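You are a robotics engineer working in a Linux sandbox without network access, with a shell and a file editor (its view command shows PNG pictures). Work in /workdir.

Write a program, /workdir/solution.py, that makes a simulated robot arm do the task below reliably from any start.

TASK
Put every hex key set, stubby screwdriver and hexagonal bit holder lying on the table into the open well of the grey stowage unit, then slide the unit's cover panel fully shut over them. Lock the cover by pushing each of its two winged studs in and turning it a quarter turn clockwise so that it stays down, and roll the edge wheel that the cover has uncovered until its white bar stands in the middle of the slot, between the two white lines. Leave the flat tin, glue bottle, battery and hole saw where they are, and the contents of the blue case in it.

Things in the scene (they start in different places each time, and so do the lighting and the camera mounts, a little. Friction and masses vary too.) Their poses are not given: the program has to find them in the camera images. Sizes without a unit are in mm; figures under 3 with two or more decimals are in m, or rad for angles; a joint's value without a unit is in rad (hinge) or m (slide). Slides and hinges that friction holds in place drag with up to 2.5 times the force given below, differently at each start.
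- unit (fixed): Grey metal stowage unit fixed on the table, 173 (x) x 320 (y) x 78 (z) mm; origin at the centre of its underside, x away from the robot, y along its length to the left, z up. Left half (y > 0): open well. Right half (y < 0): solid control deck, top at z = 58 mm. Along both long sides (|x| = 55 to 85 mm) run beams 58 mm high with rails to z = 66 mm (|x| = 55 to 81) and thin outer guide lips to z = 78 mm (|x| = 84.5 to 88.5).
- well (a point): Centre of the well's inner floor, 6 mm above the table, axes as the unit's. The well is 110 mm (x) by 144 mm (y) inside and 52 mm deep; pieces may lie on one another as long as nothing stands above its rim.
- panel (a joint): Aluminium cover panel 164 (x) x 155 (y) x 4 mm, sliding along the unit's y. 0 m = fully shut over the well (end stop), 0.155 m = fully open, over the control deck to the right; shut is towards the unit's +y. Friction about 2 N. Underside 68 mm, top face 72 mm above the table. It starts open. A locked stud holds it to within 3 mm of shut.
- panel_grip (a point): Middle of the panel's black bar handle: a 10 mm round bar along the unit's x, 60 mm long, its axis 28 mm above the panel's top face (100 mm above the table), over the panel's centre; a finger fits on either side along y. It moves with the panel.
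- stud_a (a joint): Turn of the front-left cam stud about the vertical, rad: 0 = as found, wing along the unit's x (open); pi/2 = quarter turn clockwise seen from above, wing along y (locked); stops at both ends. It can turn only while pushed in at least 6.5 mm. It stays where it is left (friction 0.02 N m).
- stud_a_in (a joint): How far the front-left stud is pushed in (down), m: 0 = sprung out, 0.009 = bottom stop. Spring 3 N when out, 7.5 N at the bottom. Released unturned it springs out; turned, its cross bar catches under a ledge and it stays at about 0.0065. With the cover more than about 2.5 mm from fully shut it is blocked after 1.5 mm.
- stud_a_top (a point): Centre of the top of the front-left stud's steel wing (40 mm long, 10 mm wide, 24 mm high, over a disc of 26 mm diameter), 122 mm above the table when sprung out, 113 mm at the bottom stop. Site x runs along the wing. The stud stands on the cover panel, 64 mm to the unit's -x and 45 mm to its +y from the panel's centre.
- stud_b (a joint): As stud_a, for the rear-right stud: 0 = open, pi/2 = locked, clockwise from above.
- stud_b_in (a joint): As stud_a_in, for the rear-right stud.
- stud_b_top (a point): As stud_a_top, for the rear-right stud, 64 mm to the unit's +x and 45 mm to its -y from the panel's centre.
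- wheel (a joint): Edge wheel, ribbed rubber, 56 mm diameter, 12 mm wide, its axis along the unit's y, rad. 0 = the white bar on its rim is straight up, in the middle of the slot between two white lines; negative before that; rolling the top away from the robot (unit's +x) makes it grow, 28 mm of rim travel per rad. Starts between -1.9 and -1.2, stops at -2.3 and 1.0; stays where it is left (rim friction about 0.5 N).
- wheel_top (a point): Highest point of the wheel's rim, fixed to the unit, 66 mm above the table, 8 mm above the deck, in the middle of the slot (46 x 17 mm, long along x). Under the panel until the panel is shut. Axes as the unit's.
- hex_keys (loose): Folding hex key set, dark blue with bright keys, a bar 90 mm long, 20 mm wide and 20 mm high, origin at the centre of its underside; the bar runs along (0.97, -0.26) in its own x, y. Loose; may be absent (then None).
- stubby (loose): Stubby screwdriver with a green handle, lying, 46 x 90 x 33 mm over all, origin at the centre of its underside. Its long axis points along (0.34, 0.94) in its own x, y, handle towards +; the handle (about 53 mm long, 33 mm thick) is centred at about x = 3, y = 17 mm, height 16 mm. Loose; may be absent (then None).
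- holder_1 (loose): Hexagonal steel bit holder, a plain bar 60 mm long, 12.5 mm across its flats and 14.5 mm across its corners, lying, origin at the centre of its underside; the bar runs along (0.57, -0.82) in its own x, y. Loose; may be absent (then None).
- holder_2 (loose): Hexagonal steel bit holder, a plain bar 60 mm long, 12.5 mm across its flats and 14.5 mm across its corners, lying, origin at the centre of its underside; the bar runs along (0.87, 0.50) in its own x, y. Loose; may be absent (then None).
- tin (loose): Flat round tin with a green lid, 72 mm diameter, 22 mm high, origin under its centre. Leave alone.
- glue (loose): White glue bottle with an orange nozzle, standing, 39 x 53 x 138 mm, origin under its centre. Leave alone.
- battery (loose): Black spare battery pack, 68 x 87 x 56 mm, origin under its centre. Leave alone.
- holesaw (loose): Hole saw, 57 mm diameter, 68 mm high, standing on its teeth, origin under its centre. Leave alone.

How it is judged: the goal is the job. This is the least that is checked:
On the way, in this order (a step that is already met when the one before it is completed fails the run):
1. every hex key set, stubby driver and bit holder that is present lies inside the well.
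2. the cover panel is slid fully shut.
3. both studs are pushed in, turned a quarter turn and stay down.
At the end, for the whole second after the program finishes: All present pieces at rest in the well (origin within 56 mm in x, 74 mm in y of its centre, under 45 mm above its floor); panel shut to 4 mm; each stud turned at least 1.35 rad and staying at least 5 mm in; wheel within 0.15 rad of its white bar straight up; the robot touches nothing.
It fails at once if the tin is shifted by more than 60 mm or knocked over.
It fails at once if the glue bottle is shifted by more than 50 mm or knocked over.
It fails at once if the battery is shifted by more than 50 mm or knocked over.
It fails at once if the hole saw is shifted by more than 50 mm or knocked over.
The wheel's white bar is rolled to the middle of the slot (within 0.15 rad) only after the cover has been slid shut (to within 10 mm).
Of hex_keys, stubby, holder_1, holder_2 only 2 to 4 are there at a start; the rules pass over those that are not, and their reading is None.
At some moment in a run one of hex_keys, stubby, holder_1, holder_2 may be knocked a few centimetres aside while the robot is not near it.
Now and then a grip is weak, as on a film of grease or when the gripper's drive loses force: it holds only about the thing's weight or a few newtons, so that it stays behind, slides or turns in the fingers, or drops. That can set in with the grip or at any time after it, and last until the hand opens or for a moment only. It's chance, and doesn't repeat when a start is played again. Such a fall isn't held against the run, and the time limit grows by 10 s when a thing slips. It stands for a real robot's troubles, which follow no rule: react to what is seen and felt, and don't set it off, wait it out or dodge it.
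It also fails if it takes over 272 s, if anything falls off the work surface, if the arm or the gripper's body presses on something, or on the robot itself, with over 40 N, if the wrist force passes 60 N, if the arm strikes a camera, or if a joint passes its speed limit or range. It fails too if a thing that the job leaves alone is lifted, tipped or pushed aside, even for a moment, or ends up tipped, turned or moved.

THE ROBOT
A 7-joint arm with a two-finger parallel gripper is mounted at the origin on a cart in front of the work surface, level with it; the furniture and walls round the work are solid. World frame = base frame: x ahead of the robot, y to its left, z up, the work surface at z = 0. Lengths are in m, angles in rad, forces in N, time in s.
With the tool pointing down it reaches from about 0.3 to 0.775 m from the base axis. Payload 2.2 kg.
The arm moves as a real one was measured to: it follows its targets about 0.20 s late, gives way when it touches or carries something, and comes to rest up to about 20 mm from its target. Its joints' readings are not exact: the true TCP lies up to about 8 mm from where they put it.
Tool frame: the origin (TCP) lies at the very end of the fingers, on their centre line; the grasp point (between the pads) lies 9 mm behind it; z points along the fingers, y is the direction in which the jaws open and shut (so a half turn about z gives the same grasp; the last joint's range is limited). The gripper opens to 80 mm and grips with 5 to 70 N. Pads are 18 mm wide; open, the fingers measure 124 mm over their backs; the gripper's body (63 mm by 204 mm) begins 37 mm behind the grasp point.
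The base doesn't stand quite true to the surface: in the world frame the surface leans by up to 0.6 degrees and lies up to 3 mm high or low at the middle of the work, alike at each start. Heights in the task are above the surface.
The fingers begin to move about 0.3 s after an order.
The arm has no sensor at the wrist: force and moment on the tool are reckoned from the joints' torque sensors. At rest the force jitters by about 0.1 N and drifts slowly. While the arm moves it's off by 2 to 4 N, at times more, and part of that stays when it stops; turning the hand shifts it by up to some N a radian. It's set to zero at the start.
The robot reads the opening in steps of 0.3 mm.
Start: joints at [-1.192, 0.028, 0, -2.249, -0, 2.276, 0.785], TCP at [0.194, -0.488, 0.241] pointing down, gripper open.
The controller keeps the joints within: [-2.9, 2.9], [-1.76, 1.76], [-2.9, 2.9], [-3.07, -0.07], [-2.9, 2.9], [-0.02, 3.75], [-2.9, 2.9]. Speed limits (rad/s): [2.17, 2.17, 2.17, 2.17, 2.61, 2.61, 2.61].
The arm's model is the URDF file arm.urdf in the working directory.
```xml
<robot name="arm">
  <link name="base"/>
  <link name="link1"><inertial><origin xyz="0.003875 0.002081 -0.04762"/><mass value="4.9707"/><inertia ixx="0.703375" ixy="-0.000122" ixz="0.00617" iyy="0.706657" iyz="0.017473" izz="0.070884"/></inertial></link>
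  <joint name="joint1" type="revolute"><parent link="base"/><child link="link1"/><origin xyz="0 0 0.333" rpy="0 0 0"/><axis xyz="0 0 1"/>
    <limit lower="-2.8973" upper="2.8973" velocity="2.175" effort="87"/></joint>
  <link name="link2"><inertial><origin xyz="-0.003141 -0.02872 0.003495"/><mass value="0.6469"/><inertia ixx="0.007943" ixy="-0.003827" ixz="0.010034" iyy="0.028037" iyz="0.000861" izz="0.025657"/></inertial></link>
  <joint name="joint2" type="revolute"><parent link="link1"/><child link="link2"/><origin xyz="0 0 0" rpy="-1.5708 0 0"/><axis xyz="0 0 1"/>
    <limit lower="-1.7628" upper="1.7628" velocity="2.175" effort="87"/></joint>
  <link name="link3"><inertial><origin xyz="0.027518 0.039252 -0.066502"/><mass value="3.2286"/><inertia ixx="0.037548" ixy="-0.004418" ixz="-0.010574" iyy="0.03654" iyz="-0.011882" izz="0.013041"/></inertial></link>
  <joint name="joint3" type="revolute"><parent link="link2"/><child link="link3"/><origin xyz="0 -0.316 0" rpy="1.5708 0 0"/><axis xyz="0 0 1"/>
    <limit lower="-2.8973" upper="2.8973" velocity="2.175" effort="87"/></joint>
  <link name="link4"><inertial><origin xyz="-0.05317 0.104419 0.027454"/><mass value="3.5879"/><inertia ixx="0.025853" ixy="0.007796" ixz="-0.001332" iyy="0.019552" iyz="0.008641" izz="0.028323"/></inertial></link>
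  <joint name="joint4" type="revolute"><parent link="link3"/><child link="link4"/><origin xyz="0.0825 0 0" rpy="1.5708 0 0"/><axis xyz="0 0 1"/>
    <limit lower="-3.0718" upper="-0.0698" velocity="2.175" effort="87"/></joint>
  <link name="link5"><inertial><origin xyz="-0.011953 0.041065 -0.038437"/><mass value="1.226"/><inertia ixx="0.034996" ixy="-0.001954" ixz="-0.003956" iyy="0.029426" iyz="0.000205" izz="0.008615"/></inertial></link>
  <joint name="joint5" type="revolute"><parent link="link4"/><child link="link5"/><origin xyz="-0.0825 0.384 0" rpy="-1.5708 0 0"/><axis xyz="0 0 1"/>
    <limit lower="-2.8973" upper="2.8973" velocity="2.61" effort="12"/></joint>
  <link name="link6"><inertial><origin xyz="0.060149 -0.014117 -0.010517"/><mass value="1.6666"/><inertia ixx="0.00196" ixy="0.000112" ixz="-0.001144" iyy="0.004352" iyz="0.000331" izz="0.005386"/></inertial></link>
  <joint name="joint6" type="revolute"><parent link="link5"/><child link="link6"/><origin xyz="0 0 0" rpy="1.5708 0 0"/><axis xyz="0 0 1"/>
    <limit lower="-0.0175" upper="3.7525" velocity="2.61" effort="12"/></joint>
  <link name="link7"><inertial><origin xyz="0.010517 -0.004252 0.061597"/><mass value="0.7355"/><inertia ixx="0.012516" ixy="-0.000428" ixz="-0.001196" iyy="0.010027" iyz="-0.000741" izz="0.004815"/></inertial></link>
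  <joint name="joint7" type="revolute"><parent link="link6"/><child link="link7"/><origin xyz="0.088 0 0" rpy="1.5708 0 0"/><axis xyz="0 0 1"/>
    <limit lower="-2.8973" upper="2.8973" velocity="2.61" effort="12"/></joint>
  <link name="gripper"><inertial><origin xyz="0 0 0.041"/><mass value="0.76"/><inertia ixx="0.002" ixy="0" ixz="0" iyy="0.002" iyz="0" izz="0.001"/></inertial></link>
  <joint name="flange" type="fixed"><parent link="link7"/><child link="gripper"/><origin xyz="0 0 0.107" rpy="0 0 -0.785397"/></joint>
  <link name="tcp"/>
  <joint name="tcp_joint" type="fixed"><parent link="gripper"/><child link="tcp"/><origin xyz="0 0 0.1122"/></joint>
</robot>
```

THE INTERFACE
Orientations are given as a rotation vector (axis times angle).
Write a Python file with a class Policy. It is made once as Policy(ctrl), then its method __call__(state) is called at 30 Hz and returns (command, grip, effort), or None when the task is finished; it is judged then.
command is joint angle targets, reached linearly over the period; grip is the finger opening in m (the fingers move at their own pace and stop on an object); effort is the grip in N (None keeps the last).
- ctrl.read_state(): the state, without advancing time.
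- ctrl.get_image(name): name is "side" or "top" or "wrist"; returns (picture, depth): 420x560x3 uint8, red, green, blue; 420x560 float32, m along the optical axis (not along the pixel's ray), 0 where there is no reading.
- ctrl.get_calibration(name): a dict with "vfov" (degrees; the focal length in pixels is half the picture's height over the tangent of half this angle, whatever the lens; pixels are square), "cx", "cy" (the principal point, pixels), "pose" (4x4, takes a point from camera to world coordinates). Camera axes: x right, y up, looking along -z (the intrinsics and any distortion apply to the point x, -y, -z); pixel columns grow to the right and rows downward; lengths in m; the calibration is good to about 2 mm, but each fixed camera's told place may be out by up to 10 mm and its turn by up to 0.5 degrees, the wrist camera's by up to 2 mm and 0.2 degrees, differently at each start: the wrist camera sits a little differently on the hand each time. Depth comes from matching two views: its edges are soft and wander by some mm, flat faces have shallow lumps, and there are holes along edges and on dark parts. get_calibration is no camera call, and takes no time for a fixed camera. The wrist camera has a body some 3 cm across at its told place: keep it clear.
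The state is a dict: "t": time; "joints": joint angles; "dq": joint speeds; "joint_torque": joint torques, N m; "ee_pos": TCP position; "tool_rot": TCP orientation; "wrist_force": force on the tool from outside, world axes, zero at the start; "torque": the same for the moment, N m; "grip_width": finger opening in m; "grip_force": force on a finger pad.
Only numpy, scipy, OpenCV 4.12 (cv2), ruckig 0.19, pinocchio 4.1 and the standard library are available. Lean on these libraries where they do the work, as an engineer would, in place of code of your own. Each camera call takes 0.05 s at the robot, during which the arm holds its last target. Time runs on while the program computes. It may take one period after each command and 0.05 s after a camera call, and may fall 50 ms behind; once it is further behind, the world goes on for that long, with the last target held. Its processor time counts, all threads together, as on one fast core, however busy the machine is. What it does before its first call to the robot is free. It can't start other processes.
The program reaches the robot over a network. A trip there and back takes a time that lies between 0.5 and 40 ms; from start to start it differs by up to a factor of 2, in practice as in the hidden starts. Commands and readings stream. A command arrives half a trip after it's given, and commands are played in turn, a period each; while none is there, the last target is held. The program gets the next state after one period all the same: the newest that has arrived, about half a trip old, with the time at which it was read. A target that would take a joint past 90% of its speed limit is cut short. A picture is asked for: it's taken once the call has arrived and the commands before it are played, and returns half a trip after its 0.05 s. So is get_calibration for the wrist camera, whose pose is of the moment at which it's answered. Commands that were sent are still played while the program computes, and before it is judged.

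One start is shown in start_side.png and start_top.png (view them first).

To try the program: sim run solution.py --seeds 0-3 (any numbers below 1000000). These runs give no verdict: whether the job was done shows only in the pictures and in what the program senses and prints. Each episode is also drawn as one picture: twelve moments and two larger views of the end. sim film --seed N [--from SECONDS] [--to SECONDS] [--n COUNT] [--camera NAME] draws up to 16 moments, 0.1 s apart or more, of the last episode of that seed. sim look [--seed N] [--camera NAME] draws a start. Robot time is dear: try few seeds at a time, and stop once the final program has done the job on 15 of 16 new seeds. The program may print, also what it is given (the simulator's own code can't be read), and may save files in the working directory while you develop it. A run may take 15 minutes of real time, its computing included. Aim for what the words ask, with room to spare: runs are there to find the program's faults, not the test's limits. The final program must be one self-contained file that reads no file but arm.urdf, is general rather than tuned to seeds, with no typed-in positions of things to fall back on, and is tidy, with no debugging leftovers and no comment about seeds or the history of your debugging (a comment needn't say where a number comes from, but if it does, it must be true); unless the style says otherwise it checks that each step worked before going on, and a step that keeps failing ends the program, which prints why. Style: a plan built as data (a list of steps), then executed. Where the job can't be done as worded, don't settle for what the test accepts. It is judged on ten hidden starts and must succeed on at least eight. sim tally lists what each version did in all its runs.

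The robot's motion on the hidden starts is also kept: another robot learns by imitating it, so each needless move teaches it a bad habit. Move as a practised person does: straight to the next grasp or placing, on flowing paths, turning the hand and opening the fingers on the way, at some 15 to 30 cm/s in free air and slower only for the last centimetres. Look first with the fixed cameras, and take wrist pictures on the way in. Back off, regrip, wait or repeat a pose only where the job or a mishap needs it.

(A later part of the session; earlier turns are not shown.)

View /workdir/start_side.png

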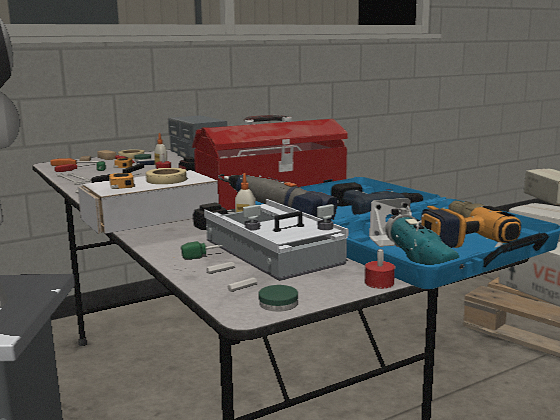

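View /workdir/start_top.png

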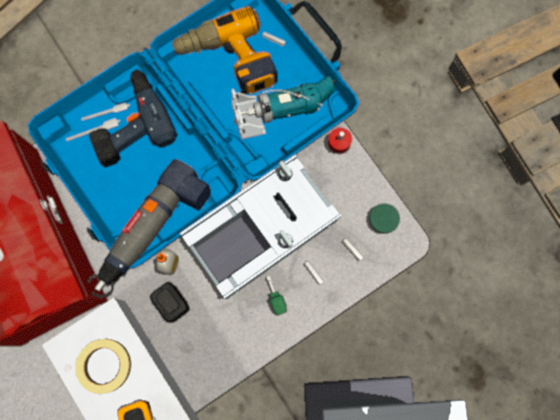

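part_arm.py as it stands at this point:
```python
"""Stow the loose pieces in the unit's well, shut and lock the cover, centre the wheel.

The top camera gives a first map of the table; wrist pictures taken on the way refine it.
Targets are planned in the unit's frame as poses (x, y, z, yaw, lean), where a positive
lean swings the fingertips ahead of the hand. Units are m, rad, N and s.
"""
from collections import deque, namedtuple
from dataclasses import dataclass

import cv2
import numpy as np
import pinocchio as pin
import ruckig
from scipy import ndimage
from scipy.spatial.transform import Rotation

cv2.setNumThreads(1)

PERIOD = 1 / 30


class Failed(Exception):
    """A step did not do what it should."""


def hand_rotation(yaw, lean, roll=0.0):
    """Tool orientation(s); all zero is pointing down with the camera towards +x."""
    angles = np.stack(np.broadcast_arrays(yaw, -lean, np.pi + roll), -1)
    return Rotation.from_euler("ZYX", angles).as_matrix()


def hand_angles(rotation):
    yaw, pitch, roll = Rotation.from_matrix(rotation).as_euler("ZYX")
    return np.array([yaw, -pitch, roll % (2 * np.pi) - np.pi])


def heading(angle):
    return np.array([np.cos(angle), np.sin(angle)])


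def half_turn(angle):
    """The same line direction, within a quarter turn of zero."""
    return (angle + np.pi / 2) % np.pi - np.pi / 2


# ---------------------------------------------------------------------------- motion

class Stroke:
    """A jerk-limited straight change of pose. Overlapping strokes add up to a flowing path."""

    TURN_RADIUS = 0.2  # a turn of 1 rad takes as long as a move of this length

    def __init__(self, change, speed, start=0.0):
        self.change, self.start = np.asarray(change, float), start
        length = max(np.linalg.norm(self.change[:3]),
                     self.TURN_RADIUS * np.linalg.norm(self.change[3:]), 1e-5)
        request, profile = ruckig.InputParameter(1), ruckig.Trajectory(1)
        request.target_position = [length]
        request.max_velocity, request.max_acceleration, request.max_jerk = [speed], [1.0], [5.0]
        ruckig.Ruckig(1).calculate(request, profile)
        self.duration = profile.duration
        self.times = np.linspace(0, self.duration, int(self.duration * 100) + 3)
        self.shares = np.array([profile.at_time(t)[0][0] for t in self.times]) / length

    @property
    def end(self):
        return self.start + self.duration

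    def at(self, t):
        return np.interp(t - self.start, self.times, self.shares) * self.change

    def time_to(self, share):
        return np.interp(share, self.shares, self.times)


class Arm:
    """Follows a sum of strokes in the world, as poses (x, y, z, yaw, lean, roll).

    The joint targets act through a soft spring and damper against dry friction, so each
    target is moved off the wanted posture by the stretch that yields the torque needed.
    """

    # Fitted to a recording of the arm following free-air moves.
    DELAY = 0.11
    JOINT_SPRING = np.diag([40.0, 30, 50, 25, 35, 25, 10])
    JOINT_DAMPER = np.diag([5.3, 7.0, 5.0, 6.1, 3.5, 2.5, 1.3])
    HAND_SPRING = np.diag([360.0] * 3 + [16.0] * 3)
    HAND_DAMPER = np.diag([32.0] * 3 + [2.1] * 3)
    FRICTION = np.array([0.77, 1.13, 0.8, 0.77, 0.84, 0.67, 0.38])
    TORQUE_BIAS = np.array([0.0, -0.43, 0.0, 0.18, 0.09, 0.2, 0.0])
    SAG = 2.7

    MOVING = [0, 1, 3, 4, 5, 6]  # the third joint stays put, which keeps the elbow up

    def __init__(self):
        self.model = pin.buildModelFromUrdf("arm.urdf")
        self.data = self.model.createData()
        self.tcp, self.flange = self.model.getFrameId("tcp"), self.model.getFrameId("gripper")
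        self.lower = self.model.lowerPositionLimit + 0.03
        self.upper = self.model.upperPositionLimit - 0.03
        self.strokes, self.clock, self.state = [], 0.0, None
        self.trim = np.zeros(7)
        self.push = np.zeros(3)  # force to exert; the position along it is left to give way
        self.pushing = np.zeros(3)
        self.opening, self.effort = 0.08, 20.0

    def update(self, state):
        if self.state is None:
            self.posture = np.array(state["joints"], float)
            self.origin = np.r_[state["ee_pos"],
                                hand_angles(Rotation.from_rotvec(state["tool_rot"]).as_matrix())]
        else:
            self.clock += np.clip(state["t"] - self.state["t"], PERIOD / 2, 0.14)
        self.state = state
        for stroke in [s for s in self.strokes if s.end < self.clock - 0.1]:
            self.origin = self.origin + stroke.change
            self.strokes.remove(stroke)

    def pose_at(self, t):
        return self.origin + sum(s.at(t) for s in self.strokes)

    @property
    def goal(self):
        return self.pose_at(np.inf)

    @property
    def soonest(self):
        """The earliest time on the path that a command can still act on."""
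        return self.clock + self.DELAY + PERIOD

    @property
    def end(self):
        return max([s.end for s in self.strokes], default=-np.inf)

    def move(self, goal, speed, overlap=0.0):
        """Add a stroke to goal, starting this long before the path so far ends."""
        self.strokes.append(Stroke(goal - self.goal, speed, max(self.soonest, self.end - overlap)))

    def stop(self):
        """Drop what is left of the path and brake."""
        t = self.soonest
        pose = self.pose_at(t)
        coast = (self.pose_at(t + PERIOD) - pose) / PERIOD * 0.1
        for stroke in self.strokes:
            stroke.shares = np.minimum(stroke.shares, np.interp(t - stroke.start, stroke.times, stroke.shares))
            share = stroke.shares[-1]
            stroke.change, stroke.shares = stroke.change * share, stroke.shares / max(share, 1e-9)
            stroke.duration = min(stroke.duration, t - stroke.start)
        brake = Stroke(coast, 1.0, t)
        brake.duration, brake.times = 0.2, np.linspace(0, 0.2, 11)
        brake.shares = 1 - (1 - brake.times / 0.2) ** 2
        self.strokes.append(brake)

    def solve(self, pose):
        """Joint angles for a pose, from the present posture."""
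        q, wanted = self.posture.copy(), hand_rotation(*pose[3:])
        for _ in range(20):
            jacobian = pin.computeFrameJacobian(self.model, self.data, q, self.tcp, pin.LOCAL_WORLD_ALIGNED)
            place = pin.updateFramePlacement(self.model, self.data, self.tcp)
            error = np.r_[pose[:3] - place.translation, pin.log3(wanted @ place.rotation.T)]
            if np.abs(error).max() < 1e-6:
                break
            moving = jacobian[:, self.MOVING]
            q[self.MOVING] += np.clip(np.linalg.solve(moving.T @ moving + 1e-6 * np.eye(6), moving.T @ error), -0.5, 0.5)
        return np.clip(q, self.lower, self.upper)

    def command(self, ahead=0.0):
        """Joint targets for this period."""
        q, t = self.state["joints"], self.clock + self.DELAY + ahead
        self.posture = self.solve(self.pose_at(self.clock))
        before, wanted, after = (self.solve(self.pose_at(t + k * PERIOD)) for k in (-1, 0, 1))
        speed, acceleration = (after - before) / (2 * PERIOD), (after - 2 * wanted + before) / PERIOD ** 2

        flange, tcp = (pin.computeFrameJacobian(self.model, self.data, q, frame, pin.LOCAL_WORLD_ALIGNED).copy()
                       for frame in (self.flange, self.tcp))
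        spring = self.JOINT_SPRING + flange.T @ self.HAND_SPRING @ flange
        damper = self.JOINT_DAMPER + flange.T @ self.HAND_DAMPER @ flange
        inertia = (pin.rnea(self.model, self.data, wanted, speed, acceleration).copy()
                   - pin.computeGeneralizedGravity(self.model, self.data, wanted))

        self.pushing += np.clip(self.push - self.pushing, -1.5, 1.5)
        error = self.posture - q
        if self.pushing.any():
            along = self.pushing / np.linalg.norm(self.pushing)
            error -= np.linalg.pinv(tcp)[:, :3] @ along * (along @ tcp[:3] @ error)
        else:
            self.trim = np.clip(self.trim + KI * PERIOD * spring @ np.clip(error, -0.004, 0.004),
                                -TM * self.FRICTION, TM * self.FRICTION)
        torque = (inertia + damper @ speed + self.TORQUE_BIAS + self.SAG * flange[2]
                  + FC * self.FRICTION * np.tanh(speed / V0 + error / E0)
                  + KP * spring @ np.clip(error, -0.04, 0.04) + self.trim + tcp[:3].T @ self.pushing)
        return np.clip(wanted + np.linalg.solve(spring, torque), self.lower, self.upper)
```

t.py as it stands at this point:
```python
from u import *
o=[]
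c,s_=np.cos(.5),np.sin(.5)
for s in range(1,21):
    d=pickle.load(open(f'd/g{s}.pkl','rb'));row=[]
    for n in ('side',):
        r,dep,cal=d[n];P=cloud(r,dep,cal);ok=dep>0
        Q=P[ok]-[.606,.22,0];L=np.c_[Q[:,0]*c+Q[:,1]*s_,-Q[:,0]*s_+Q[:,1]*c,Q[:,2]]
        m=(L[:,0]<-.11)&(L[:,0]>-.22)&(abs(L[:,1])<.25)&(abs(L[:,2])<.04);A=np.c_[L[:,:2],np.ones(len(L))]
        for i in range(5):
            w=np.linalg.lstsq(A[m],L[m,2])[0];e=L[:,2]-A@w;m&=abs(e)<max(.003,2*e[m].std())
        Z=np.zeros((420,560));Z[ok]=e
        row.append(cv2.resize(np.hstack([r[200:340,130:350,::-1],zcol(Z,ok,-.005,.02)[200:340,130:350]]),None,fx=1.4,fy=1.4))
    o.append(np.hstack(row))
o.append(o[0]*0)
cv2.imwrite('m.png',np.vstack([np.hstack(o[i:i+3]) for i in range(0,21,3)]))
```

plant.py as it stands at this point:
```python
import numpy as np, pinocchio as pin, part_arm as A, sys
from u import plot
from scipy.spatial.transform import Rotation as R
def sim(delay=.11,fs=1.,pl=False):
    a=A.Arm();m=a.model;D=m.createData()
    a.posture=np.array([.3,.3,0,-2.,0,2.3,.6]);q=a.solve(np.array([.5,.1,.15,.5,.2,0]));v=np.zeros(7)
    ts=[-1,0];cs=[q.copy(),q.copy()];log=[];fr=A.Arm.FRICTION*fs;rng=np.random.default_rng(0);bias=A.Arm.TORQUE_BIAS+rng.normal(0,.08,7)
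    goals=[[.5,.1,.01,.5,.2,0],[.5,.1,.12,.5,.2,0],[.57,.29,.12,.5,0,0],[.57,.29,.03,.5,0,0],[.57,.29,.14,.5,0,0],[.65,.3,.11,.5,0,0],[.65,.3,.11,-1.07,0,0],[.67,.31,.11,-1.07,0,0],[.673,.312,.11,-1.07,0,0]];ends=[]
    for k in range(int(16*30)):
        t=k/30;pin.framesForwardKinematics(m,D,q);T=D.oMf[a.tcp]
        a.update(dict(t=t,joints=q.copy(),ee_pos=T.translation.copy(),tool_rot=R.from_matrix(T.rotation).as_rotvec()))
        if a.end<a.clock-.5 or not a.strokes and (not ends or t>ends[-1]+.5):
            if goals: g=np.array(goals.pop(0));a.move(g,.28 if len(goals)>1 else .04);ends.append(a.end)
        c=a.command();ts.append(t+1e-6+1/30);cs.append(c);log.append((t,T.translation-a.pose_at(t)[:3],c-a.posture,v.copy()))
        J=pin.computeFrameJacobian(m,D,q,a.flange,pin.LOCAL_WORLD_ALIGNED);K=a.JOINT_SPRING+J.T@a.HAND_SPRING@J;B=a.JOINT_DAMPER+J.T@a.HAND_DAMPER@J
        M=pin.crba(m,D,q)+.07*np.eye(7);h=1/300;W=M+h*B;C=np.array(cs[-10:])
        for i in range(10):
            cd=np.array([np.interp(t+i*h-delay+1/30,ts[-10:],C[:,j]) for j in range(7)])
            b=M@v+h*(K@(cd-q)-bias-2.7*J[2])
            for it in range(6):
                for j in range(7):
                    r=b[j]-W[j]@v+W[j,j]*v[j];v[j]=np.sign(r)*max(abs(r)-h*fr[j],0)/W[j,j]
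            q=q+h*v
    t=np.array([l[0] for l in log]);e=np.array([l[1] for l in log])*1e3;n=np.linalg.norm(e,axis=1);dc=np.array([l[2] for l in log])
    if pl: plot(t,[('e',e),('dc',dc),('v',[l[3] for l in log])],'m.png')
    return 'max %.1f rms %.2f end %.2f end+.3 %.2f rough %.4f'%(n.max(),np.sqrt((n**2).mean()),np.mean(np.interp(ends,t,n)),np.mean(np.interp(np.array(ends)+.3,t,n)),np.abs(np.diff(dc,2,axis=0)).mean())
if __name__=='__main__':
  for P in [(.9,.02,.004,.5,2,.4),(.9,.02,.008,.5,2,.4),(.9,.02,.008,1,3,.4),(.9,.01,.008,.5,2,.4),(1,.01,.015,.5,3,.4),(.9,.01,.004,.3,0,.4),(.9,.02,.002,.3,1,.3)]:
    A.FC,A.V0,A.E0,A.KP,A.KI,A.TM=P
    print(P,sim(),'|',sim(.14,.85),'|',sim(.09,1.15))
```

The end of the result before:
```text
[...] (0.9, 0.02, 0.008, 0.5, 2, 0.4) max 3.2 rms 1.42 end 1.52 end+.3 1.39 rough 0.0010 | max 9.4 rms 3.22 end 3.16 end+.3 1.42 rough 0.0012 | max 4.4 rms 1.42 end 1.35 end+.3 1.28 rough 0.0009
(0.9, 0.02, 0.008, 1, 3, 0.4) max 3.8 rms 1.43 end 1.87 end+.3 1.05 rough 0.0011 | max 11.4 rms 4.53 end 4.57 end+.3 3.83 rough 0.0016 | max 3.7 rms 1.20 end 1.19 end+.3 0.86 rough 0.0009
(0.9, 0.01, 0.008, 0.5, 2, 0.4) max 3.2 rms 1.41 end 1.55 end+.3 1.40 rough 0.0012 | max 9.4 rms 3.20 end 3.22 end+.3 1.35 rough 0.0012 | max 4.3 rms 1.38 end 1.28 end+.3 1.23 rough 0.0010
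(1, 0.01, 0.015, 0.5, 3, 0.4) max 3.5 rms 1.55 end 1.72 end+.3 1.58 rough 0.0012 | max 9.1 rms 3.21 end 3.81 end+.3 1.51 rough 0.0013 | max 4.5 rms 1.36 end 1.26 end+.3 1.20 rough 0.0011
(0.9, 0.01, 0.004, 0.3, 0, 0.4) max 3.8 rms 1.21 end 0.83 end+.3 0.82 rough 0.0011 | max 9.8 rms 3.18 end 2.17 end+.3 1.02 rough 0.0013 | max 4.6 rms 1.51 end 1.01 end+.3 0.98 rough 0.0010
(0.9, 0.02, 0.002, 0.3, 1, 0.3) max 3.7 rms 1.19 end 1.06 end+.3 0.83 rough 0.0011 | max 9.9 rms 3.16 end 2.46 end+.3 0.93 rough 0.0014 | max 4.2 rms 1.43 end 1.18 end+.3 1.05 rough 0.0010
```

```bash
cd /workdir; cp part_arm.py part_arm0.py; sed -i 's/import numpy as np, pinocchio as pin, part_arm as A/import numpy as np, pinocchio as pin, part_arm0 as A/' plant.py
python3 - <<'E'
s=open('part_arm.py').read()
s=s.replace("self.trim + KI * PERIOD * spring","self.trim + PERIOD * spring").replace("-TM * self.FRICTION, TM * self.FRICTION","-0.3 * self.FRICTION, 0.3 * self.FRICTION")
s=s.replace("FC * self.FRICTION * np.tanh(speed / V0 + error / E0)","0.9 * self.FRICTION * np.tanh(speed / 0.015 + error / 0.003)").replace("+ KP * spring","+ 0.3 * spring")
s=s.replace("return np.interp(t - self.start, self.times, self.shares) * self.change","return np.multiply.outer(np.interp(t - self.start, self.times, self.shares), self.change)")
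s=s.replace("return self.origin + sum(s.at(t) for s in self.strokes)","return sum((s.at(t) for s in self.strokes), self.origin + np.zeros(np.shape(t) + (6,)))")
a=s.index("    def stop(self):");b=s.index("    def solve(")
s=s[:a]+'''    def stop(self):
        """Drop what is left of the path and brake."""
        t = self.soonest
        pose = self.pose_at(t)
        coast = (self.pose_at(t + PERIOD) - pose) / PERIOD * 0.1
        for stroke in self.strokes:
            stroke.cut(t)
        self.strokes = [s for s in self.strokes if s.duration > 0]
        self.strokes.append(Stroke(coast, 1.0, t - 0.1))

'''+s[b:]
s=s.replace('''    def time_to(self, share):''','''    def cut(self, t):
        self.shares = np.minimum(self.shares, np.interp(t - self.start, self.times, self.shares))
        self.duration = min(self.duration, t - self.start)

    def time_to(self, share):''')
s=s.replace("self.origin = self.origin + stroke.change","self.origin = self.origin + stroke.at(np.inf)")
s=s.replace("from scipy import ndimage\n","from scipy import ndimage\nfrom scipy.interpolate import CubicHermiteSpline\n")
open('part_arm.py','w').write(s)
E
cat > part_see.py <<'E'


# ---------------------------------------------------------------------------- the unit

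WELL_HALF_WIDTH, WELL_Y, WELL_FLOOR, RIM = 0.055, (0.007, 0.151), 0.006, 0.058
COVER_OPEN, COVER_SHUT = -0.071, 0.084  # y of the cover's centre
STUDS = {"a": (-0.064, 0.045), "b": (0.064, -0.045)}  # from the cover's centre
STUD_TOP, STUD_LATCH = 0.122, 0.0065

CELL = 0.002  # maps are grids over the unit's x and y
GRID_CORNER, GRID_SHAPE = np.array([-0.36, -0.40]), (290, 400)
GRID = GRID_CORNER + CELL * np.moveaxis(np.indices(GRID_SHAPE), 0, -1)
IN_WELL = (np.abs(GRID[..., 0]) < WELL_HALF_WIDTH) & (GRID[..., 1] > WELL_Y[0]) & (GRID[..., 1] < WELL_Y[1])


def unit_boxes(cover, locked=()):
    """The table and the unit as boxes: centres, half sizes, and which slide with the cover."""
    fixed = [(-900, 900, -900, 900, -200, 0), (-85, 85, -160, 160, -200, 6),
             (-85, 85, -160, 7, -200, 58), (-85, 85, 151, 160, -200, 58)]
    for s in (-1, 1):
        fixed += [(55 * s, 85 * s, -160, 160, -200, 58), (55 * s, 81 * s, -160, 160, 40, 66),
                  (84.5 * s, 88.5 * s, -160, 160, 58, 78)]
    sliding = [(-82, 82, -77.5, 77.5, 60, 72), (-34, 34, -5, 5, 95, 105)]
    for name, (x, y) in STUDS.items():
        x, y = 1000 * x, 1000 * y
        dx, dy, top = (5, 20, 115.5) if name in locked else (20, 5, 122)
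        sliding += [(x - 14, x + 14, y - 14, y + 14, 60, 88), (x - dx, x + dx, y - dy, y + dy, 88, top)]
    bounds = np.reshape(fixed + sliding, (-1, 3, 2)) / 1000
    slides = np.arange(len(bounds)) >= len(fixed)
    bounds[slides, 1] += cover
    return bounds.mean(2), np.ptp(bounds, axis=2) / 2, slides


def cells(xy):
    index = np.rint((xy - GRID_CORNER) / CELL).astype(int)
    return np.clip(index[..., 0], 0, GRID_SHAPE[0] - 1), np.clip(index[..., 1], 0, GRID_SHAPE[1] - 1)


def grow(grid, margin):
    size = 2 * round(margin / CELL) + 1
    grown = cv2.dilate(grid.astype(np.float32), cv2.getStructuringElement(cv2.MORPH_ELLIPSE, (size, size)))
    return grown.astype(grid.dtype)


def unit_heights(cover, locked=()):
    heights = np.zeros(GRID_SHAPE, np.float32)
    for centre, half, _ in zip(*unit_boxes(cover, locked)):
        (i0, j0), (i1, j1) = cells(centre[:2] - half[:2]), cells(centre[:2] + half[:2])
        patch = heights[i0:i1 + 1, j0:j1 + 1]
        np.maximum(patch, centre[2] + half[2], out=patch)
    return heights


def rasterise(points):
    """Highest point in each cell; NaN where there is none."""
    heights = np.full(GRID_SHAPE, -np.inf, np.float32)
    np.maximum.at(heights, cells(points[:, :2]), points[:, 2].astype(np.float32))
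    heights[[0, -1]] = heights[:, [0, -1]] = -np.inf
    heights[np.isinf(heights)] = np.nan
    return heights


def fit_unit(points, unit, cover, locked, scales, trust):
    """Robust fit of the unit's pose and the cover's position to world points.

    scales are the outlier distances of successive rounds; trust is how far the given pose
    may be out, and holds the directions that the points say nothing about.
    """
    prior = 0.002 / np.r_[trust, trust, trust, 0.03, 0.03, 3 * trust, trust / 8] * 0.5
    moved = np.zeros(7)
    for scale in scales:
        centres, halves, slides = unit_boxes(cover, locked)
        local = (points - unit.translation) @ unit.rotation
        offset = local[:, None] - centres
        gap = np.abs(offset) - halves
        outside = np.maximum(gap, 0)
        distance = np.sqrt(np.einsum("ijk,ijk->ij", outside, outside)) + np.minimum(gap.max(2), 0)
        nearest = np.arange(len(local)), distance.argmin(1)
        gap, outside, distance = gap[nearest], outside[nearest], distance[nearest]
        normal = np.sign(offset[nearest]) * np.where(
            distance[:, None] > 0, outside / np.maximum(distance, 1e-9)[:, None], gap == gap.max(1, keepdims=True))
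        jacobian = np.c_[normal, np.cross(local, normal), normal[:, 1] * slides[nearest[1]]]
        weighted = jacobian.T / (1 + (distance / scale) ** 2)
        step = np.linalg.solve(weighted @ jacobian + np.diag(prior ** 2), weighted @ distance - prior ** 2 * moved)
        moved += step
        unit, cover = unit * pin.SE3(pin.exp3(step[3:6]), step[:3]), cover + step[6]
    return unit, cover


def spread_sample(local, count):
    """Indices of points on and around the unit, favouring those near steps in height."""
    near = np.flatnonzero((local[:, 0] > -0.22) & (local[:, 0] < 0.09) & (np.abs(local[:, 1]) < 0.3)
                          & (np.abs(local[:, 2] - 0.05) < 0.09)
                          & ((local[:, 0] < -0.06) | (np.abs(local[:, 1]) < 0.185)))
    heights = rasterise(local[near])
    steps = grow(np.nan_to_num(heights, nan=-1), 0.008) + grow(np.nan_to_num(-heights, nan=-1), 0.008)
    telling = near[(steps[cells(local[near, :2])] > 0.004) & (local[near, 0] > -0.095)]
    return np.concatenate([part[::len(part) // share + 1]
                           for part, share in ((near, count // 3), (telling, 2 * count // 3))])


# ---------------------------------------------------------------------------- seeing

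class Picture:
    """Colour and depth from a camera at a known place in the world."""

    def __init__(self, colour, depth, lens, place):
        self.colour, self.depth, self.place = colour, depth, place
        self.focal = depth.shape[0] / 2 / np.tan(np.radians(lens["vfov"]) / 2)
        self.centre = np.array([lens["cx"], lens["cy"]])

    def points(self, stride, steepest):
        """World points and their colours, without the smear along depth edges."""
        depth = cv2.medianBlur(self.depth, 3)
        jump = cv2.morphologyEx(depth, cv2.MORPH_GRADIENT, np.ones((3, 3), np.uint8))
        rows, columns = np.nonzero(((depth > 0) & (jump < steepest * depth))[::stride, ::stride])
        rows, columns = rows * stride, columns * stride
        rays = np.c_[(columns - self.centre[0]) / self.focal, (self.centre[1] - rows) / self.focal, -np.ones(len(rows))]
        points = (rays * depth[rows, columns, None]) @ self.place.rotation.T + self.place.translation
        return points, self.colour[rows, columns].astype(np.float32)

    def sample(self, points):
        """Colours at a 2-D array of world points."""
        seen = (points - self.place.translation) @ self.place.rotation
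        pixels = self.centre + self.focal * seen[..., :2] * [-1, 1] / seen[..., 2:]
        return cv2.remap(self.colour.astype(np.float32), pixels.astype(np.float32), None, cv2.INTER_LINEAR)


def is_green(colour):
    return colour[..., 1] > 1.2 * np.maximum(colour[..., 0], 0.9 * colour[..., 2]) + 3


# length and height of the piece, width between the fingers, fingertip height when gripping
Shape = namedtuple("Shape", "length height width grip_height")
SHAPES = {"stubby driver": Shape(0.092, 0.033, 0.033, 0.007),
          "hex key set": Shape(0.090, 0.020, 0.020, 0.003),
          "bit holder": Shape(0.060, 0.0125, 0.0145, 0.001)}
STUBBY_BALANCE = 0.015  # from its middle to where it is gripped, towards the handle


@dataclass(eq=False)
class Piece:
    kind: str
    place: np.ndarray     # where to grip it
    yaw: float            # along it; for the stubby driver, towards the blade
    base: float = 0.0     # height of what it lies on
    whole: bool = False   # the wrist camera has seen all of it
    faint: bool = False   # only a weak hint in the top camera's picture

    @property
    def shape(self):
        return SHAPES[self.kind]

    @property
    def middle(self):
        return self.place + (self.kind == "stubby driver") * STUBBY_BALANCE * heading(self.yaw)

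    def footprint(self, margin=0.0):
        return bar_cells(self.middle, self.yaw, self.shape.length + 2 * margin, self.shape.width + 2 * margin)


def bar_cells(middle, yaw, length, width):
    corners = cv2.boxPoints((tuple(middle), (length, width), np.degrees(yaw)))
    outline = np.rint((corners - GRID_CORNER) / CELL)[:, ::-1].astype(np.int32)
    return cv2.fillConvexPoly(np.zeros(GRID_SHAPE, np.uint8), outline, 1) > 0


def blobs(mask, least_area):
    """Connected patches of a map, as masks; small holes are bridged."""
    mask = cv2.morphologyEx(mask.astype(np.uint8), cv2.MORPH_CLOSE, np.ones((3, 3), np.uint8))
    count, labels, stats, _ = cv2.connectedComponentsWithStats(mask)
    return [labels == k for k in range(1, count) if stats[k, cv2.CC_STAT_AREA] * CELL ** 2 >= least_area]


def measure_bar(xy):
    """Middle, direction, length and width of an oblong patch of points."""
    mean = xy.mean(0)
    axes = np.linalg.eigh(np.cov((xy - mean).T))[1][:, ::-1]
    low, high = np.percentile((xy - mean) @ axes, [1, 99], axis=0)
    length, width = high - low + CELL
    return mean + axes @ (low + high) / 2, half_turn(np.arctan2(axes[1, 0], axes[0, 0])), length, width


def find_unit(points):
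    """Rough pose of the unit among the top camera's points, by matching its height map."""
    shrink = lambda grid: cv2.resize(grid, None, fx=1 / 3, fy=1 / 3, interpolation=cv2.INTER_AREA)
    (i0, j0), (i1, j1) = cells(np.array([-0.12, -0.18])), cells(np.array([0.09, 0.18]))
    template = shrink(unit_heights(COVER_OPEN)[i0:i1, j0:j1])
    cell, half = 3 * CELL, 160
    points = points[np.linalg.norm(points[:, :2], axis=1) < 0.95]
    index = tuple(np.rint(points[:, :2] / cell).astype(int).T + half)
    heights = np.full((2 * half, 2 * half), -0.02, np.float32)
    np.maximum.at(heights, index, np.minimum(points[:, 2], 0.13).astype(np.float32))
    heights = cv2.medianBlur(heights, 3)
    best = (-1.0, None)
    for yaw in np.radians(np.arange(-75, 76, 4)):
        turn = pin.rpy.rpyToMatrix(0, 0, yaw)
        warp = cv2.getRotationMatrix2D((half, half), -np.degrees(yaw), 1)
        turned = cv2.warpAffine(heights, warp, heights.shape)
        _, score, _, (j, i) = cv2.minMaxLoc(cv2.matchTemplate(turned, template, cv2.TM_CCOEFF_NORMED)[half:])
        if score > best[0]:
            origin = np.array([i, j - half]) * cell - GRID[i0 + 1, j0 + 1]
            best = score, pin.SE3(turn, turn @ np.r_[origin, 0])
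    if best[0] < 0.6:
        raise Failed("the top camera does not show the stowage unit")
    return best[1]


def ridges(image, width, length):
    """How well a bright bar fits each cell, in log brightness over both its sides, and its yaw."""
    best, best_yaw = np.zeros(GRID_SHAPE, np.float32), np.zeros(GRID_SHAPE)
    centre = (GRID_SHAPE[1] / 2, GRID_SHAPE[0] / 2)
    side, size = round((width / 2 + 0.006) / CELL), GRID_SHAPE[::-1]
    for yaw in np.radians(np.arange(-90, 90, 10)):
        warp = cv2.getRotationMatrix2D(centre, -np.degrees(yaw), 1)
        turned = cv2.blur(cv2.warpAffine(image, warp, size, borderMode=cv2.BORDER_REPLICATE), (3, 3))
        core = cv2.blur(turned, (max(1, round(width / CELL) - 5) | 1, 1))
        contrast = core - np.maximum(np.roll(turned, side, 1), np.roll(turned, -side, 1))
        score = cv2.blur(np.clip(contrast, -0.1, 0.2), (1, round(length / CELL) | 1))
        score = cv2.warpAffine(score, warp, size, flags=cv2.INTER_LINEAR | cv2.WARP_INVERSE_MAP)
        best_yaw[score > best] = yaw
        best = np.maximum(best, score)
    return best, best_yaw


class Scene:
    """What is known of the work: the unit's pose in the world, and maps in the unit's frame."""

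    def __init__(self, top):
        """Start from the top camera's picture."""
        points, _ = top.points(1, 0.05)
        self.unit, self.cover, self.locked = find_unit(points), COVER_OPEN, set()
        sample = points[spread_sample(self.to_local(points), 3000)]
        self.unit, _ = fit_unit(sample, self.unit, self.cover, (), [0.01] * 5 + [0.005] * 5, 0.005)
        self.level(self.unit.translation)
        self.tilt = np.eye(3)
        self.doubt = 0.02

        heights = rasterise(self.to_local(points))
        holes = ndimage.distance_transform_edt(np.isnan(heights), return_indices=True)
        heights = cv2.medianBlur(np.where(holes[0] < 4, heights[tuple(holes[1])], -1).astype(np.float32), 5)
        flat = np.dstack([GRID, np.full(GRID_SHAPE, 0.012)]) @ self.unit.rotation.T + self.unit.translation
        colour = top.sample(flat)
        red, green, blue = np.moveaxis(colour, -1, 0)
        on_unit = unit_heights(COVER_OPEN) > 0
        beside_unit = ~grow(on_unit, 0.012)

        self.pieces, self.tin = [], np.zeros(GRID_SHAPE, bool)
        greens = is_green(colour) & beside_unit & (np.abs(heights) < 0.045)
        alien = (heights > 0.036) | (blue > 1.6 * red + 15) | (red > 1.8 * green + 15)
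        alien = ndimage.binary_opening(alien & beside_unit & ~grow(greens, 0.008), iterations=2)
        for patch in blobs(greens & ~grow(alien, 0.01), 6e-4):
            middle, yaw, _, width = measure_bar(GRID[patch])
            if width > 0.052:
                self.tin |= patch
            else:
                self.pieces.append(Piece("stubby driver", middle, yaw))

        # The top camera rounds off narrow tops, so other things are taken to be taller than seen.
        self.others = grow(np.where(alien, np.maximum(1.25 * heights, 0.04), 0.023 * self.tin).astype(np.float32), 0.004)
        reach = np.linalg.norm(flat[..., :2], axis=-1)
        self.table = (heights > -0.03) & (reach > 0.3) & (reach < 0.78) & ~grow(alien, 0.012) & ~on_unit
        self.searched = (self.table | on_unit) & ~grow(self.tin, 0.004)
        self.filling = np.zeros(GRID_SHAPE, np.float32)  # heights of what lies in the well
        self.viewed = np.zeros(GRID_SHAPE, bool)
        self._guess_bars(colour, ~grow(~self.table | self.tin, 0.016))

    def _guess_bars(self, colour, free):
        """Hex key sets are dark bars and bit holders bright ones, in sun or shade."""
        brightness = np.log(colour[..., :2].mean(-1) + 5)
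        for piece in self.pieces:
            free &= ~bar_cells(piece.place, piece.yaw, 0.15, 0.06)
        fits = {"hex key set": ridges(-brightness, 0.022, 0.075), "bit holder": ridges(brightness, 0.012, 0.05)}
        while len(self.pieces) < 6:
            kind = max(fits, key=lambda k: fits[k][0][free].max())
            score, yaw = fits[kind]
            peak = np.unravel_index(np.where(free, score, 0).argmax(), GRID_SHAPE)
            if score[peak] < 0.05:
                break
            self.pieces.append(Piece(kind, GRID[peak], yaw[peak], faint=score[peak] < 0.1))
            self.pieces[-1].score = score[peak]
            free &= ~self.pieces[-1].footprint(0.028)

    def to_local(self, points):
        return (points - self.unit.translation) @ self.unit.rotation

    def level(self, pivot):
        """Make the upright frame that moves are planned in.

        The unit seems tilted mostly because the joint readings are off. The hand must match
        that tilt, but its moves are true to the upright; both frames agree at the pivot.
        """
        self.yaw = np.arctan2(self.unit.rotation[1, 0], self.unit.rotation[0, 0])
        turn = pin.rpy.rpyToMatrix(0, 0, self.yaw)
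        self.upright = pin.SE3(turn, pivot - turn @ self.to_local(pivot))
        self.tilt = self.unit.rotation @ turn.T

    def to_world(self, pose):
        rotation = self.tilt @ hand_rotation(self.yaw + pose[3], pose[4])
        return np.r_[self.upright.rotation @ pose[:3] + self.upright.translation, hand_angles(rotation)]

    def from_world(self, poses):
        return np.concatenate([(poses[..., :3] - self.upright.translation) @ self.upright.rotation,
                               poses[..., 3:5] - [self.yaw, 0]], -1)

    def register(self, points, tcp):
        """Refit the unit to a wrist picture's points."""
        guess = self.upright.inverse().act(tcp)
        self.unit = pin.SE3(self.unit.rotation, tcp - self.unit.rotation @ guess)
        sample = points[spread_sample(self.to_local(points), 900)]
        if len(sample) < 100:
            return
        scales = [0.01] * 5 * (self.doubt > 0.01) + [0.004] * 4 + [0.0015] * 4
        self.unit, self.cover_seen = fit_unit(sample, self.unit, self.cover, self.locked, scales, self.doubt)
        if np.count_nonzero(self.to_local(sample)[:, 2] > 0.05) > 300:
            self.doubt = 0.005
        self.level(tcp)

    def obstacles(self, margin, without=None):
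        heights = np.maximum.reduce([unit_heights(self.cover, self.locked), self.others, self.filling])
        for piece in self.pieces:
            if piece is not without and not piece.faint:
                heights = np.maximum(heights, piece.footprint() * np.float32(piece.base + piece.shape.height))
        return grow(heights, margin)

    def survey(self, local, colours):
        """Bring the well's filling and the list of unstowed pieces up to date; return those seen."""
        heights = rasterise(local)
        seen = ~np.isnan(heights)
        ground = grow(unit_heights(self.cover, self.locked), 0.004)
        inside = seen & IN_WELL & (ground < RIM)
        self.filling[inside] = np.where(heights > WELL_FLOOR + 0.004, heights, 0)[inside]
        self.viewed |= seen

        green = ~np.isnan(rasterise(local[is_green(colours)]))
        relief = np.where(seen & self.searched, heights - ground, 0)
        relief[green & grow(self.tin, 0.012) & (relief < 0.026)] = 0
        relief[IN_WELL & (heights < RIM - 0.014)] = 0
        found = [p for p in find_pieces(relief, heights, green)
                 if not IN_WELL[cells(p.place)] or p.base + p.shape.height > RIM + 0.003]
        return self._merge(found, seen, seen & (relief < 0.004))

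    def _merge(self, found, seen, bare):
        def share(mask, piece, radius):
            around = bar_cells(piece.place, 0, 2 * radius, 2 * radius) & self.searched
            return mask[around].mean() if around.any() else 1.0

        missing, fresh = list(self.pieces), []
        pairs = [(np.linalg.norm(old.place - new.place), old, new) for old in missing for new in found]
        for distance, old, new in sorted(pairs, key=lambda pair: pair[0]):
            if old not in missing or new not in found:
                continue
            if distance < 0.035 or (distance < 0.12 and old.kind == new.kind and share(bare, old, 0.008) > 0.7):
                missing.remove(old)
                found.remove(new)
                if new.whole or not old.whole or distance > 0.035:
                    vars(old).update(vars(new))
                if new.whole:
                    fresh.append(old)
        for old in missing:
            if not old.whole and share(bare, old, 0.015) > 0.85 and (old.faint or share(seen, old, 0.06) > 0.75):
                self.pieces.remove(old)
        self.pieces += found
        return fresh + [new for new in found if new.whole]


def find_pieces(relief, heights, green):
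    """Pieces in a map of heights over the ground, tallest kind first so that touching ones come apart."""
    pieces, relief = [], relief.copy()

    def add(kind, place, yaw, patch, whole):
        top = np.nanpercentile(heights[patch], 85)
        pieces.append(Piece(kind, place, yaw, max(0.0, top - SHAPES[kind].height) * (top > 0.04), whole))
        relief[pieces[-1].footprint(0.003) | grow(patch, 0.004)] = 0

    for patch in blobs(green & (relief > 0.012), 3e-4):
        middle, yaw, length, width = measure_bar(GRID[patch])
        if width > 0.048 or np.percentile(relief[patch], 90) < 0.025:
            continue
        offsets = GRID[(relief > 0.008) & ~grow(patch, 0.004)] - middle
        along, away = offsets @ heading(yaw), np.linalg.norm(offsets, axis=1)
        near = (away < 0.07) & (np.abs(along) > 0.9 * away)
        blade = max((offsets[near & (along * s > 0)] for s in (1, -1)), key=len)
        if len(blade) > 8:
            yaw = np.arctan2(*np.median(blade, axis=0)[::-1])
        add("stubby driver", middle + 0.002 * heading(yaw), yaw, patch, length > 0.042 and width > 0.02)

    for kind, level in (("hex key set", 0.0155), ("bit holder", 0.006)):
        shape = SHAPES[kind]
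        for patch in blobs((relief > level) & ~green, 1.6e-4):
            middle, yaw, length, width = measure_bar(GRID[patch])
            if 0.022 < length < 0.11 and 0.007 < width < 0.036:
                whole = length > shape.length - 0.012
                if kind == "hex key set" and not whole and 0.05 < length and width < 0.017:
                    continue
                add(kind, middle, yaw, patch, whole)
    return pieces
E
cat > t.py <<'E'
exec(open('part_arm.py').read()+open('part_see.py').read())
import pickle,time,sys,glob,u
np.set_printoptions(precision=3,suppress=True,linewidth=150)
o=[]
for s in range(int(sys.argv[1]),int(sys.argv[2])+1):
    r,dep,cal=pickle.load(open(f'd/g{s}.pkl','rb'))['top'];t=time.process_time()
    p=Picture(r,dep,cal,pin.SE3(cal['pose']));S=Scene(p)
    print(s,'%.2fs'%(time.process_time()-t),S.unit.translation,pin.rpy.matrixToRpy(S.unit.rotation),[(p.kind[:3],*(p.place*1e3).round().astype(int).tolist(),round(float(getattr(p,'score',1)),2)) for p in S.pieces])
    flat = np.dstack([GRID, np.full(GRID_SHAPE, 0.012)]) @ S.unit.rotation.T + S.unit.translation
    im=p.sample(flat)[...,::-1].astype(np.uint8).copy()
    def ol(m,c): im[m&grow(~m,.002)]=c
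    ol(S.table,(0,255,255));ol(S.others>.1,(255,0,255));ol(S.tin,(255,0,0))
    for q in S.pieces: ol(q.footprint(.006),(255,255,0) if q.faint else (0,0,255))
    o.append(im[::-1,::-1])
cv2.imwrite('m.png',np.vstack([np.hstack(o[i:i+4]) for i in range(0,len(o),4)]))
E
python3 t.py 1 20
```

View /workdir/m.png

```text
1 1.58s [ 0.552  0.281 -0.012] [-0.001  0.001  0.556] [('stu', -166, -148, 1.0), ('hex', -136, -40, 0.2), ('bit', -136, 166, 0.19), ('bit', -126, -300, 0.09), ('hex', -212, -42, 0.06), ('hex', 66, 282, 0.06)]
2 1.46s [0.564 0.285 0.006] [-0.01  -0.013  0.562] [('hex', -42, -180, 0.2), ('bit', -142, 156, 0.2), ('bit', -152, -266, 0.2), ('hex', 32, -178, 0.2), ('bit', 44, 306, 0.16), ('bit', 12, 198, 0.1)]
3 1.40s [0.575 0.222 0.001] [-0.013  0.01   0.496] [('stu', -172, 94, 1.0), ('hex', -44, 396, 0.2), ('bit', -140, -112, 0.2), ('bit', -142, 204, 0.2), ('hex', -132, -218, 0.19), ('hex', -48, 246, 0.05)]
4 1.27s [ 0.592  0.225 -0.012] [0.001 0.007 0.506] [('stu', -180, 103, 1.0), ('bit', -142, -96, 0.19), ('hex', -160, 12, 0.18), ('bit', -134, -200, 0.11), ('hex', -86, 362, 0.08), ('hex', -102, 170, 0.06)]
5 1.15s [ 0.58   0.24  -0.013] [-0.01   0.008  0.487] [('stu', -141, -237, 1.0), ('bit', -136, 88, 0.19), ('bit', -138, -16, 0.09), ('hex', -86, -178, 0.09), ('hex', 10, 344, 0.06), ('bit', -106, -98, 0.06)]
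6 1.46s [ 0.581  0.256 -0.   ] [-0.013  0.002  0.516] [('stu', -184, -39, 1.0), ('hex', -140, -234, 0.2), ('bit', -162, -128, 0.19), ('bit', -150, 72, 0.18), ('hex', -186, -274, 0.1), ('hex', 24, 336, 0.07)]
7 1.33s [ 0.58   0.264 -0.004] [-0.009  0.001  0.522] [('stu', -168, 179, 1.0), ('hex', -144, -124, 0.15), ('hex', -82, 322, 0.1), ('hex', 26, 332, 0.07), ('bit', 28, 276, 0.07), ('hex', -200, -154, 0.06)]
8 1.23s [0.604 0.205 0.002] [-0.007  0.005  0.52 ] [('stu', -169, -83, 1.0), ('bit', -146, 134, 0.19), ('hex', -148, 28, 0.16), ('bit', -164, 236, 0.14), ('bit', 10, 380, 0.14), ('bit', -130, -230, 0.09)]
9 1.06s [0.609 0.22  0.003] [-0.012  0.012  0.476] [('stu', -187, 119, 1.0), ('hex', -162, -196, 0.2), ('bit', -142, -90, 0.2), ('bit', -146, 6, 0.17), ('bit', -8, 178, 0.08), ('hex', -102, 172, 0.08)]
10 1.40s [ 0.569  0.281 -0.011] [-0.003  0.002  0.549] [('stu', -174, -256, 1.0), ('bit', -172, -144, 0.2), ('hex', -136, -38, 0.16), ('hex', -210, -46, 0.07), ('hex', -160, -288, 0.06), ('hex', -98, -246, 0.06)]
11 1.25s [ 0.557  0.248 -0.004] [-0.005  0.007  0.518] [('stu', -161, 175, 1.0), ('bit', -136, -132, 0.2), ('bit', -134, -28, 0.2), ('hex', -142, -232, 0.18), ('bit', -158, 144, 0.12), ('bit', -58, 232, 0.11)]
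12 1.26s [ 0.591  0.254 -0.005] [-0.009 -0.005  0.577] [('stu', -165, -10, 1.0), ('hex', -38, 398, 0.2), ('bit', -160, -106, 0.2), ('bit', -164, 100, 0.2), ('hex', -154, 398, 0.19), ('hex', -132, 214, 0.17)]
13 1.23s [0.599 0.207 0.006] [-0.01   0.004  0.58 ] [('stu', -170, -74, 1.0), ('bit', -128, 38, 0.2), ('hex', -118, 248, 0.17), ('bit', 40, 378, 0.1), ('bit', -176, -220, 0.09), ('bit', 38, 178, 0.06)]
14 1.20s [ 0.569  0.276 -0.005] [-0.01   0.008  0.504] [('stu', -148, -252, 1.0), ('bit', -154, 174, 0.2), ('hex', -88, 320, 0.08), ('hex', -136, -216, 0.06), ('hex', -106, -16, 0.05)]
15 1.14s [0.601 0.22  0.014] [-0.005  0.009  0.509] [('stu', -168, 228, 1.0), ('hex', -144, -170, 0.2), ('bit', -144, -74, 0.18), ('bit', -6, 180, 0.08), ('bit', -152, 20, 0.08), ('hex', -76, 178, 0.06)]
16 1.29s [ 0.578  0.227 -0.007] [-0.012  0.005  0.54 ] [('stu', -170, -221, 1.0), ('bit', -134, 106, 0.19), ('hex', -92, 398, 0.19), ('hex', 4, 398, 0.19), ('hex', -174, 398, 0.19), ('bit', -142, 0, 0.15)]
17 1.32s [ 0.566  0.254 -0.011] [-0.001  0.004  0.449] [('stu', -175, 176, 1.0), ('bit', -156, 74, 0.2), ('bit', -128, -246, 0.18), ('hex', -142, -26, 0.15), ('bit', -106, -100, 0.09), ('hex', -104, 162, 0.09)]
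18 1.38s [ 0.589  0.235 -0.019] [-0.004  0.     0.583] [('stu', -158, 11, 1.0), ('hex', -80, 398, 0.2), ('hex', -6, 394, 0.2), ('bit', -148, 224, 0.2), ('bit', -138, 120, 0.2), ('hex', -140, -86, 0.13)]
19 1.25s [ 0.574  0.277 -0.005] [-0.009 -0.005  0.55 ] [('bit', -156, 68, 0.2), ('bit', -154, -238, 0.18), ('hex', -132, 178, 0.17), ('hex', 36, 320, 0.06), ('bit', -86, -178, 0.06), ('bit', -106, 12, 0.05)]
20 1.17s [0.581 0.215 0.005] [-0.016  0.016  0.492] [('stu', -175, 212, 1.0), ('bit', -216, 258, 0.2), ('hex', -132, -88, 0.2), ('bit', -152, -4, 0.16), ('hex', 36, 178, 0.16), ('bit', 32, 376, 0.14)]
```

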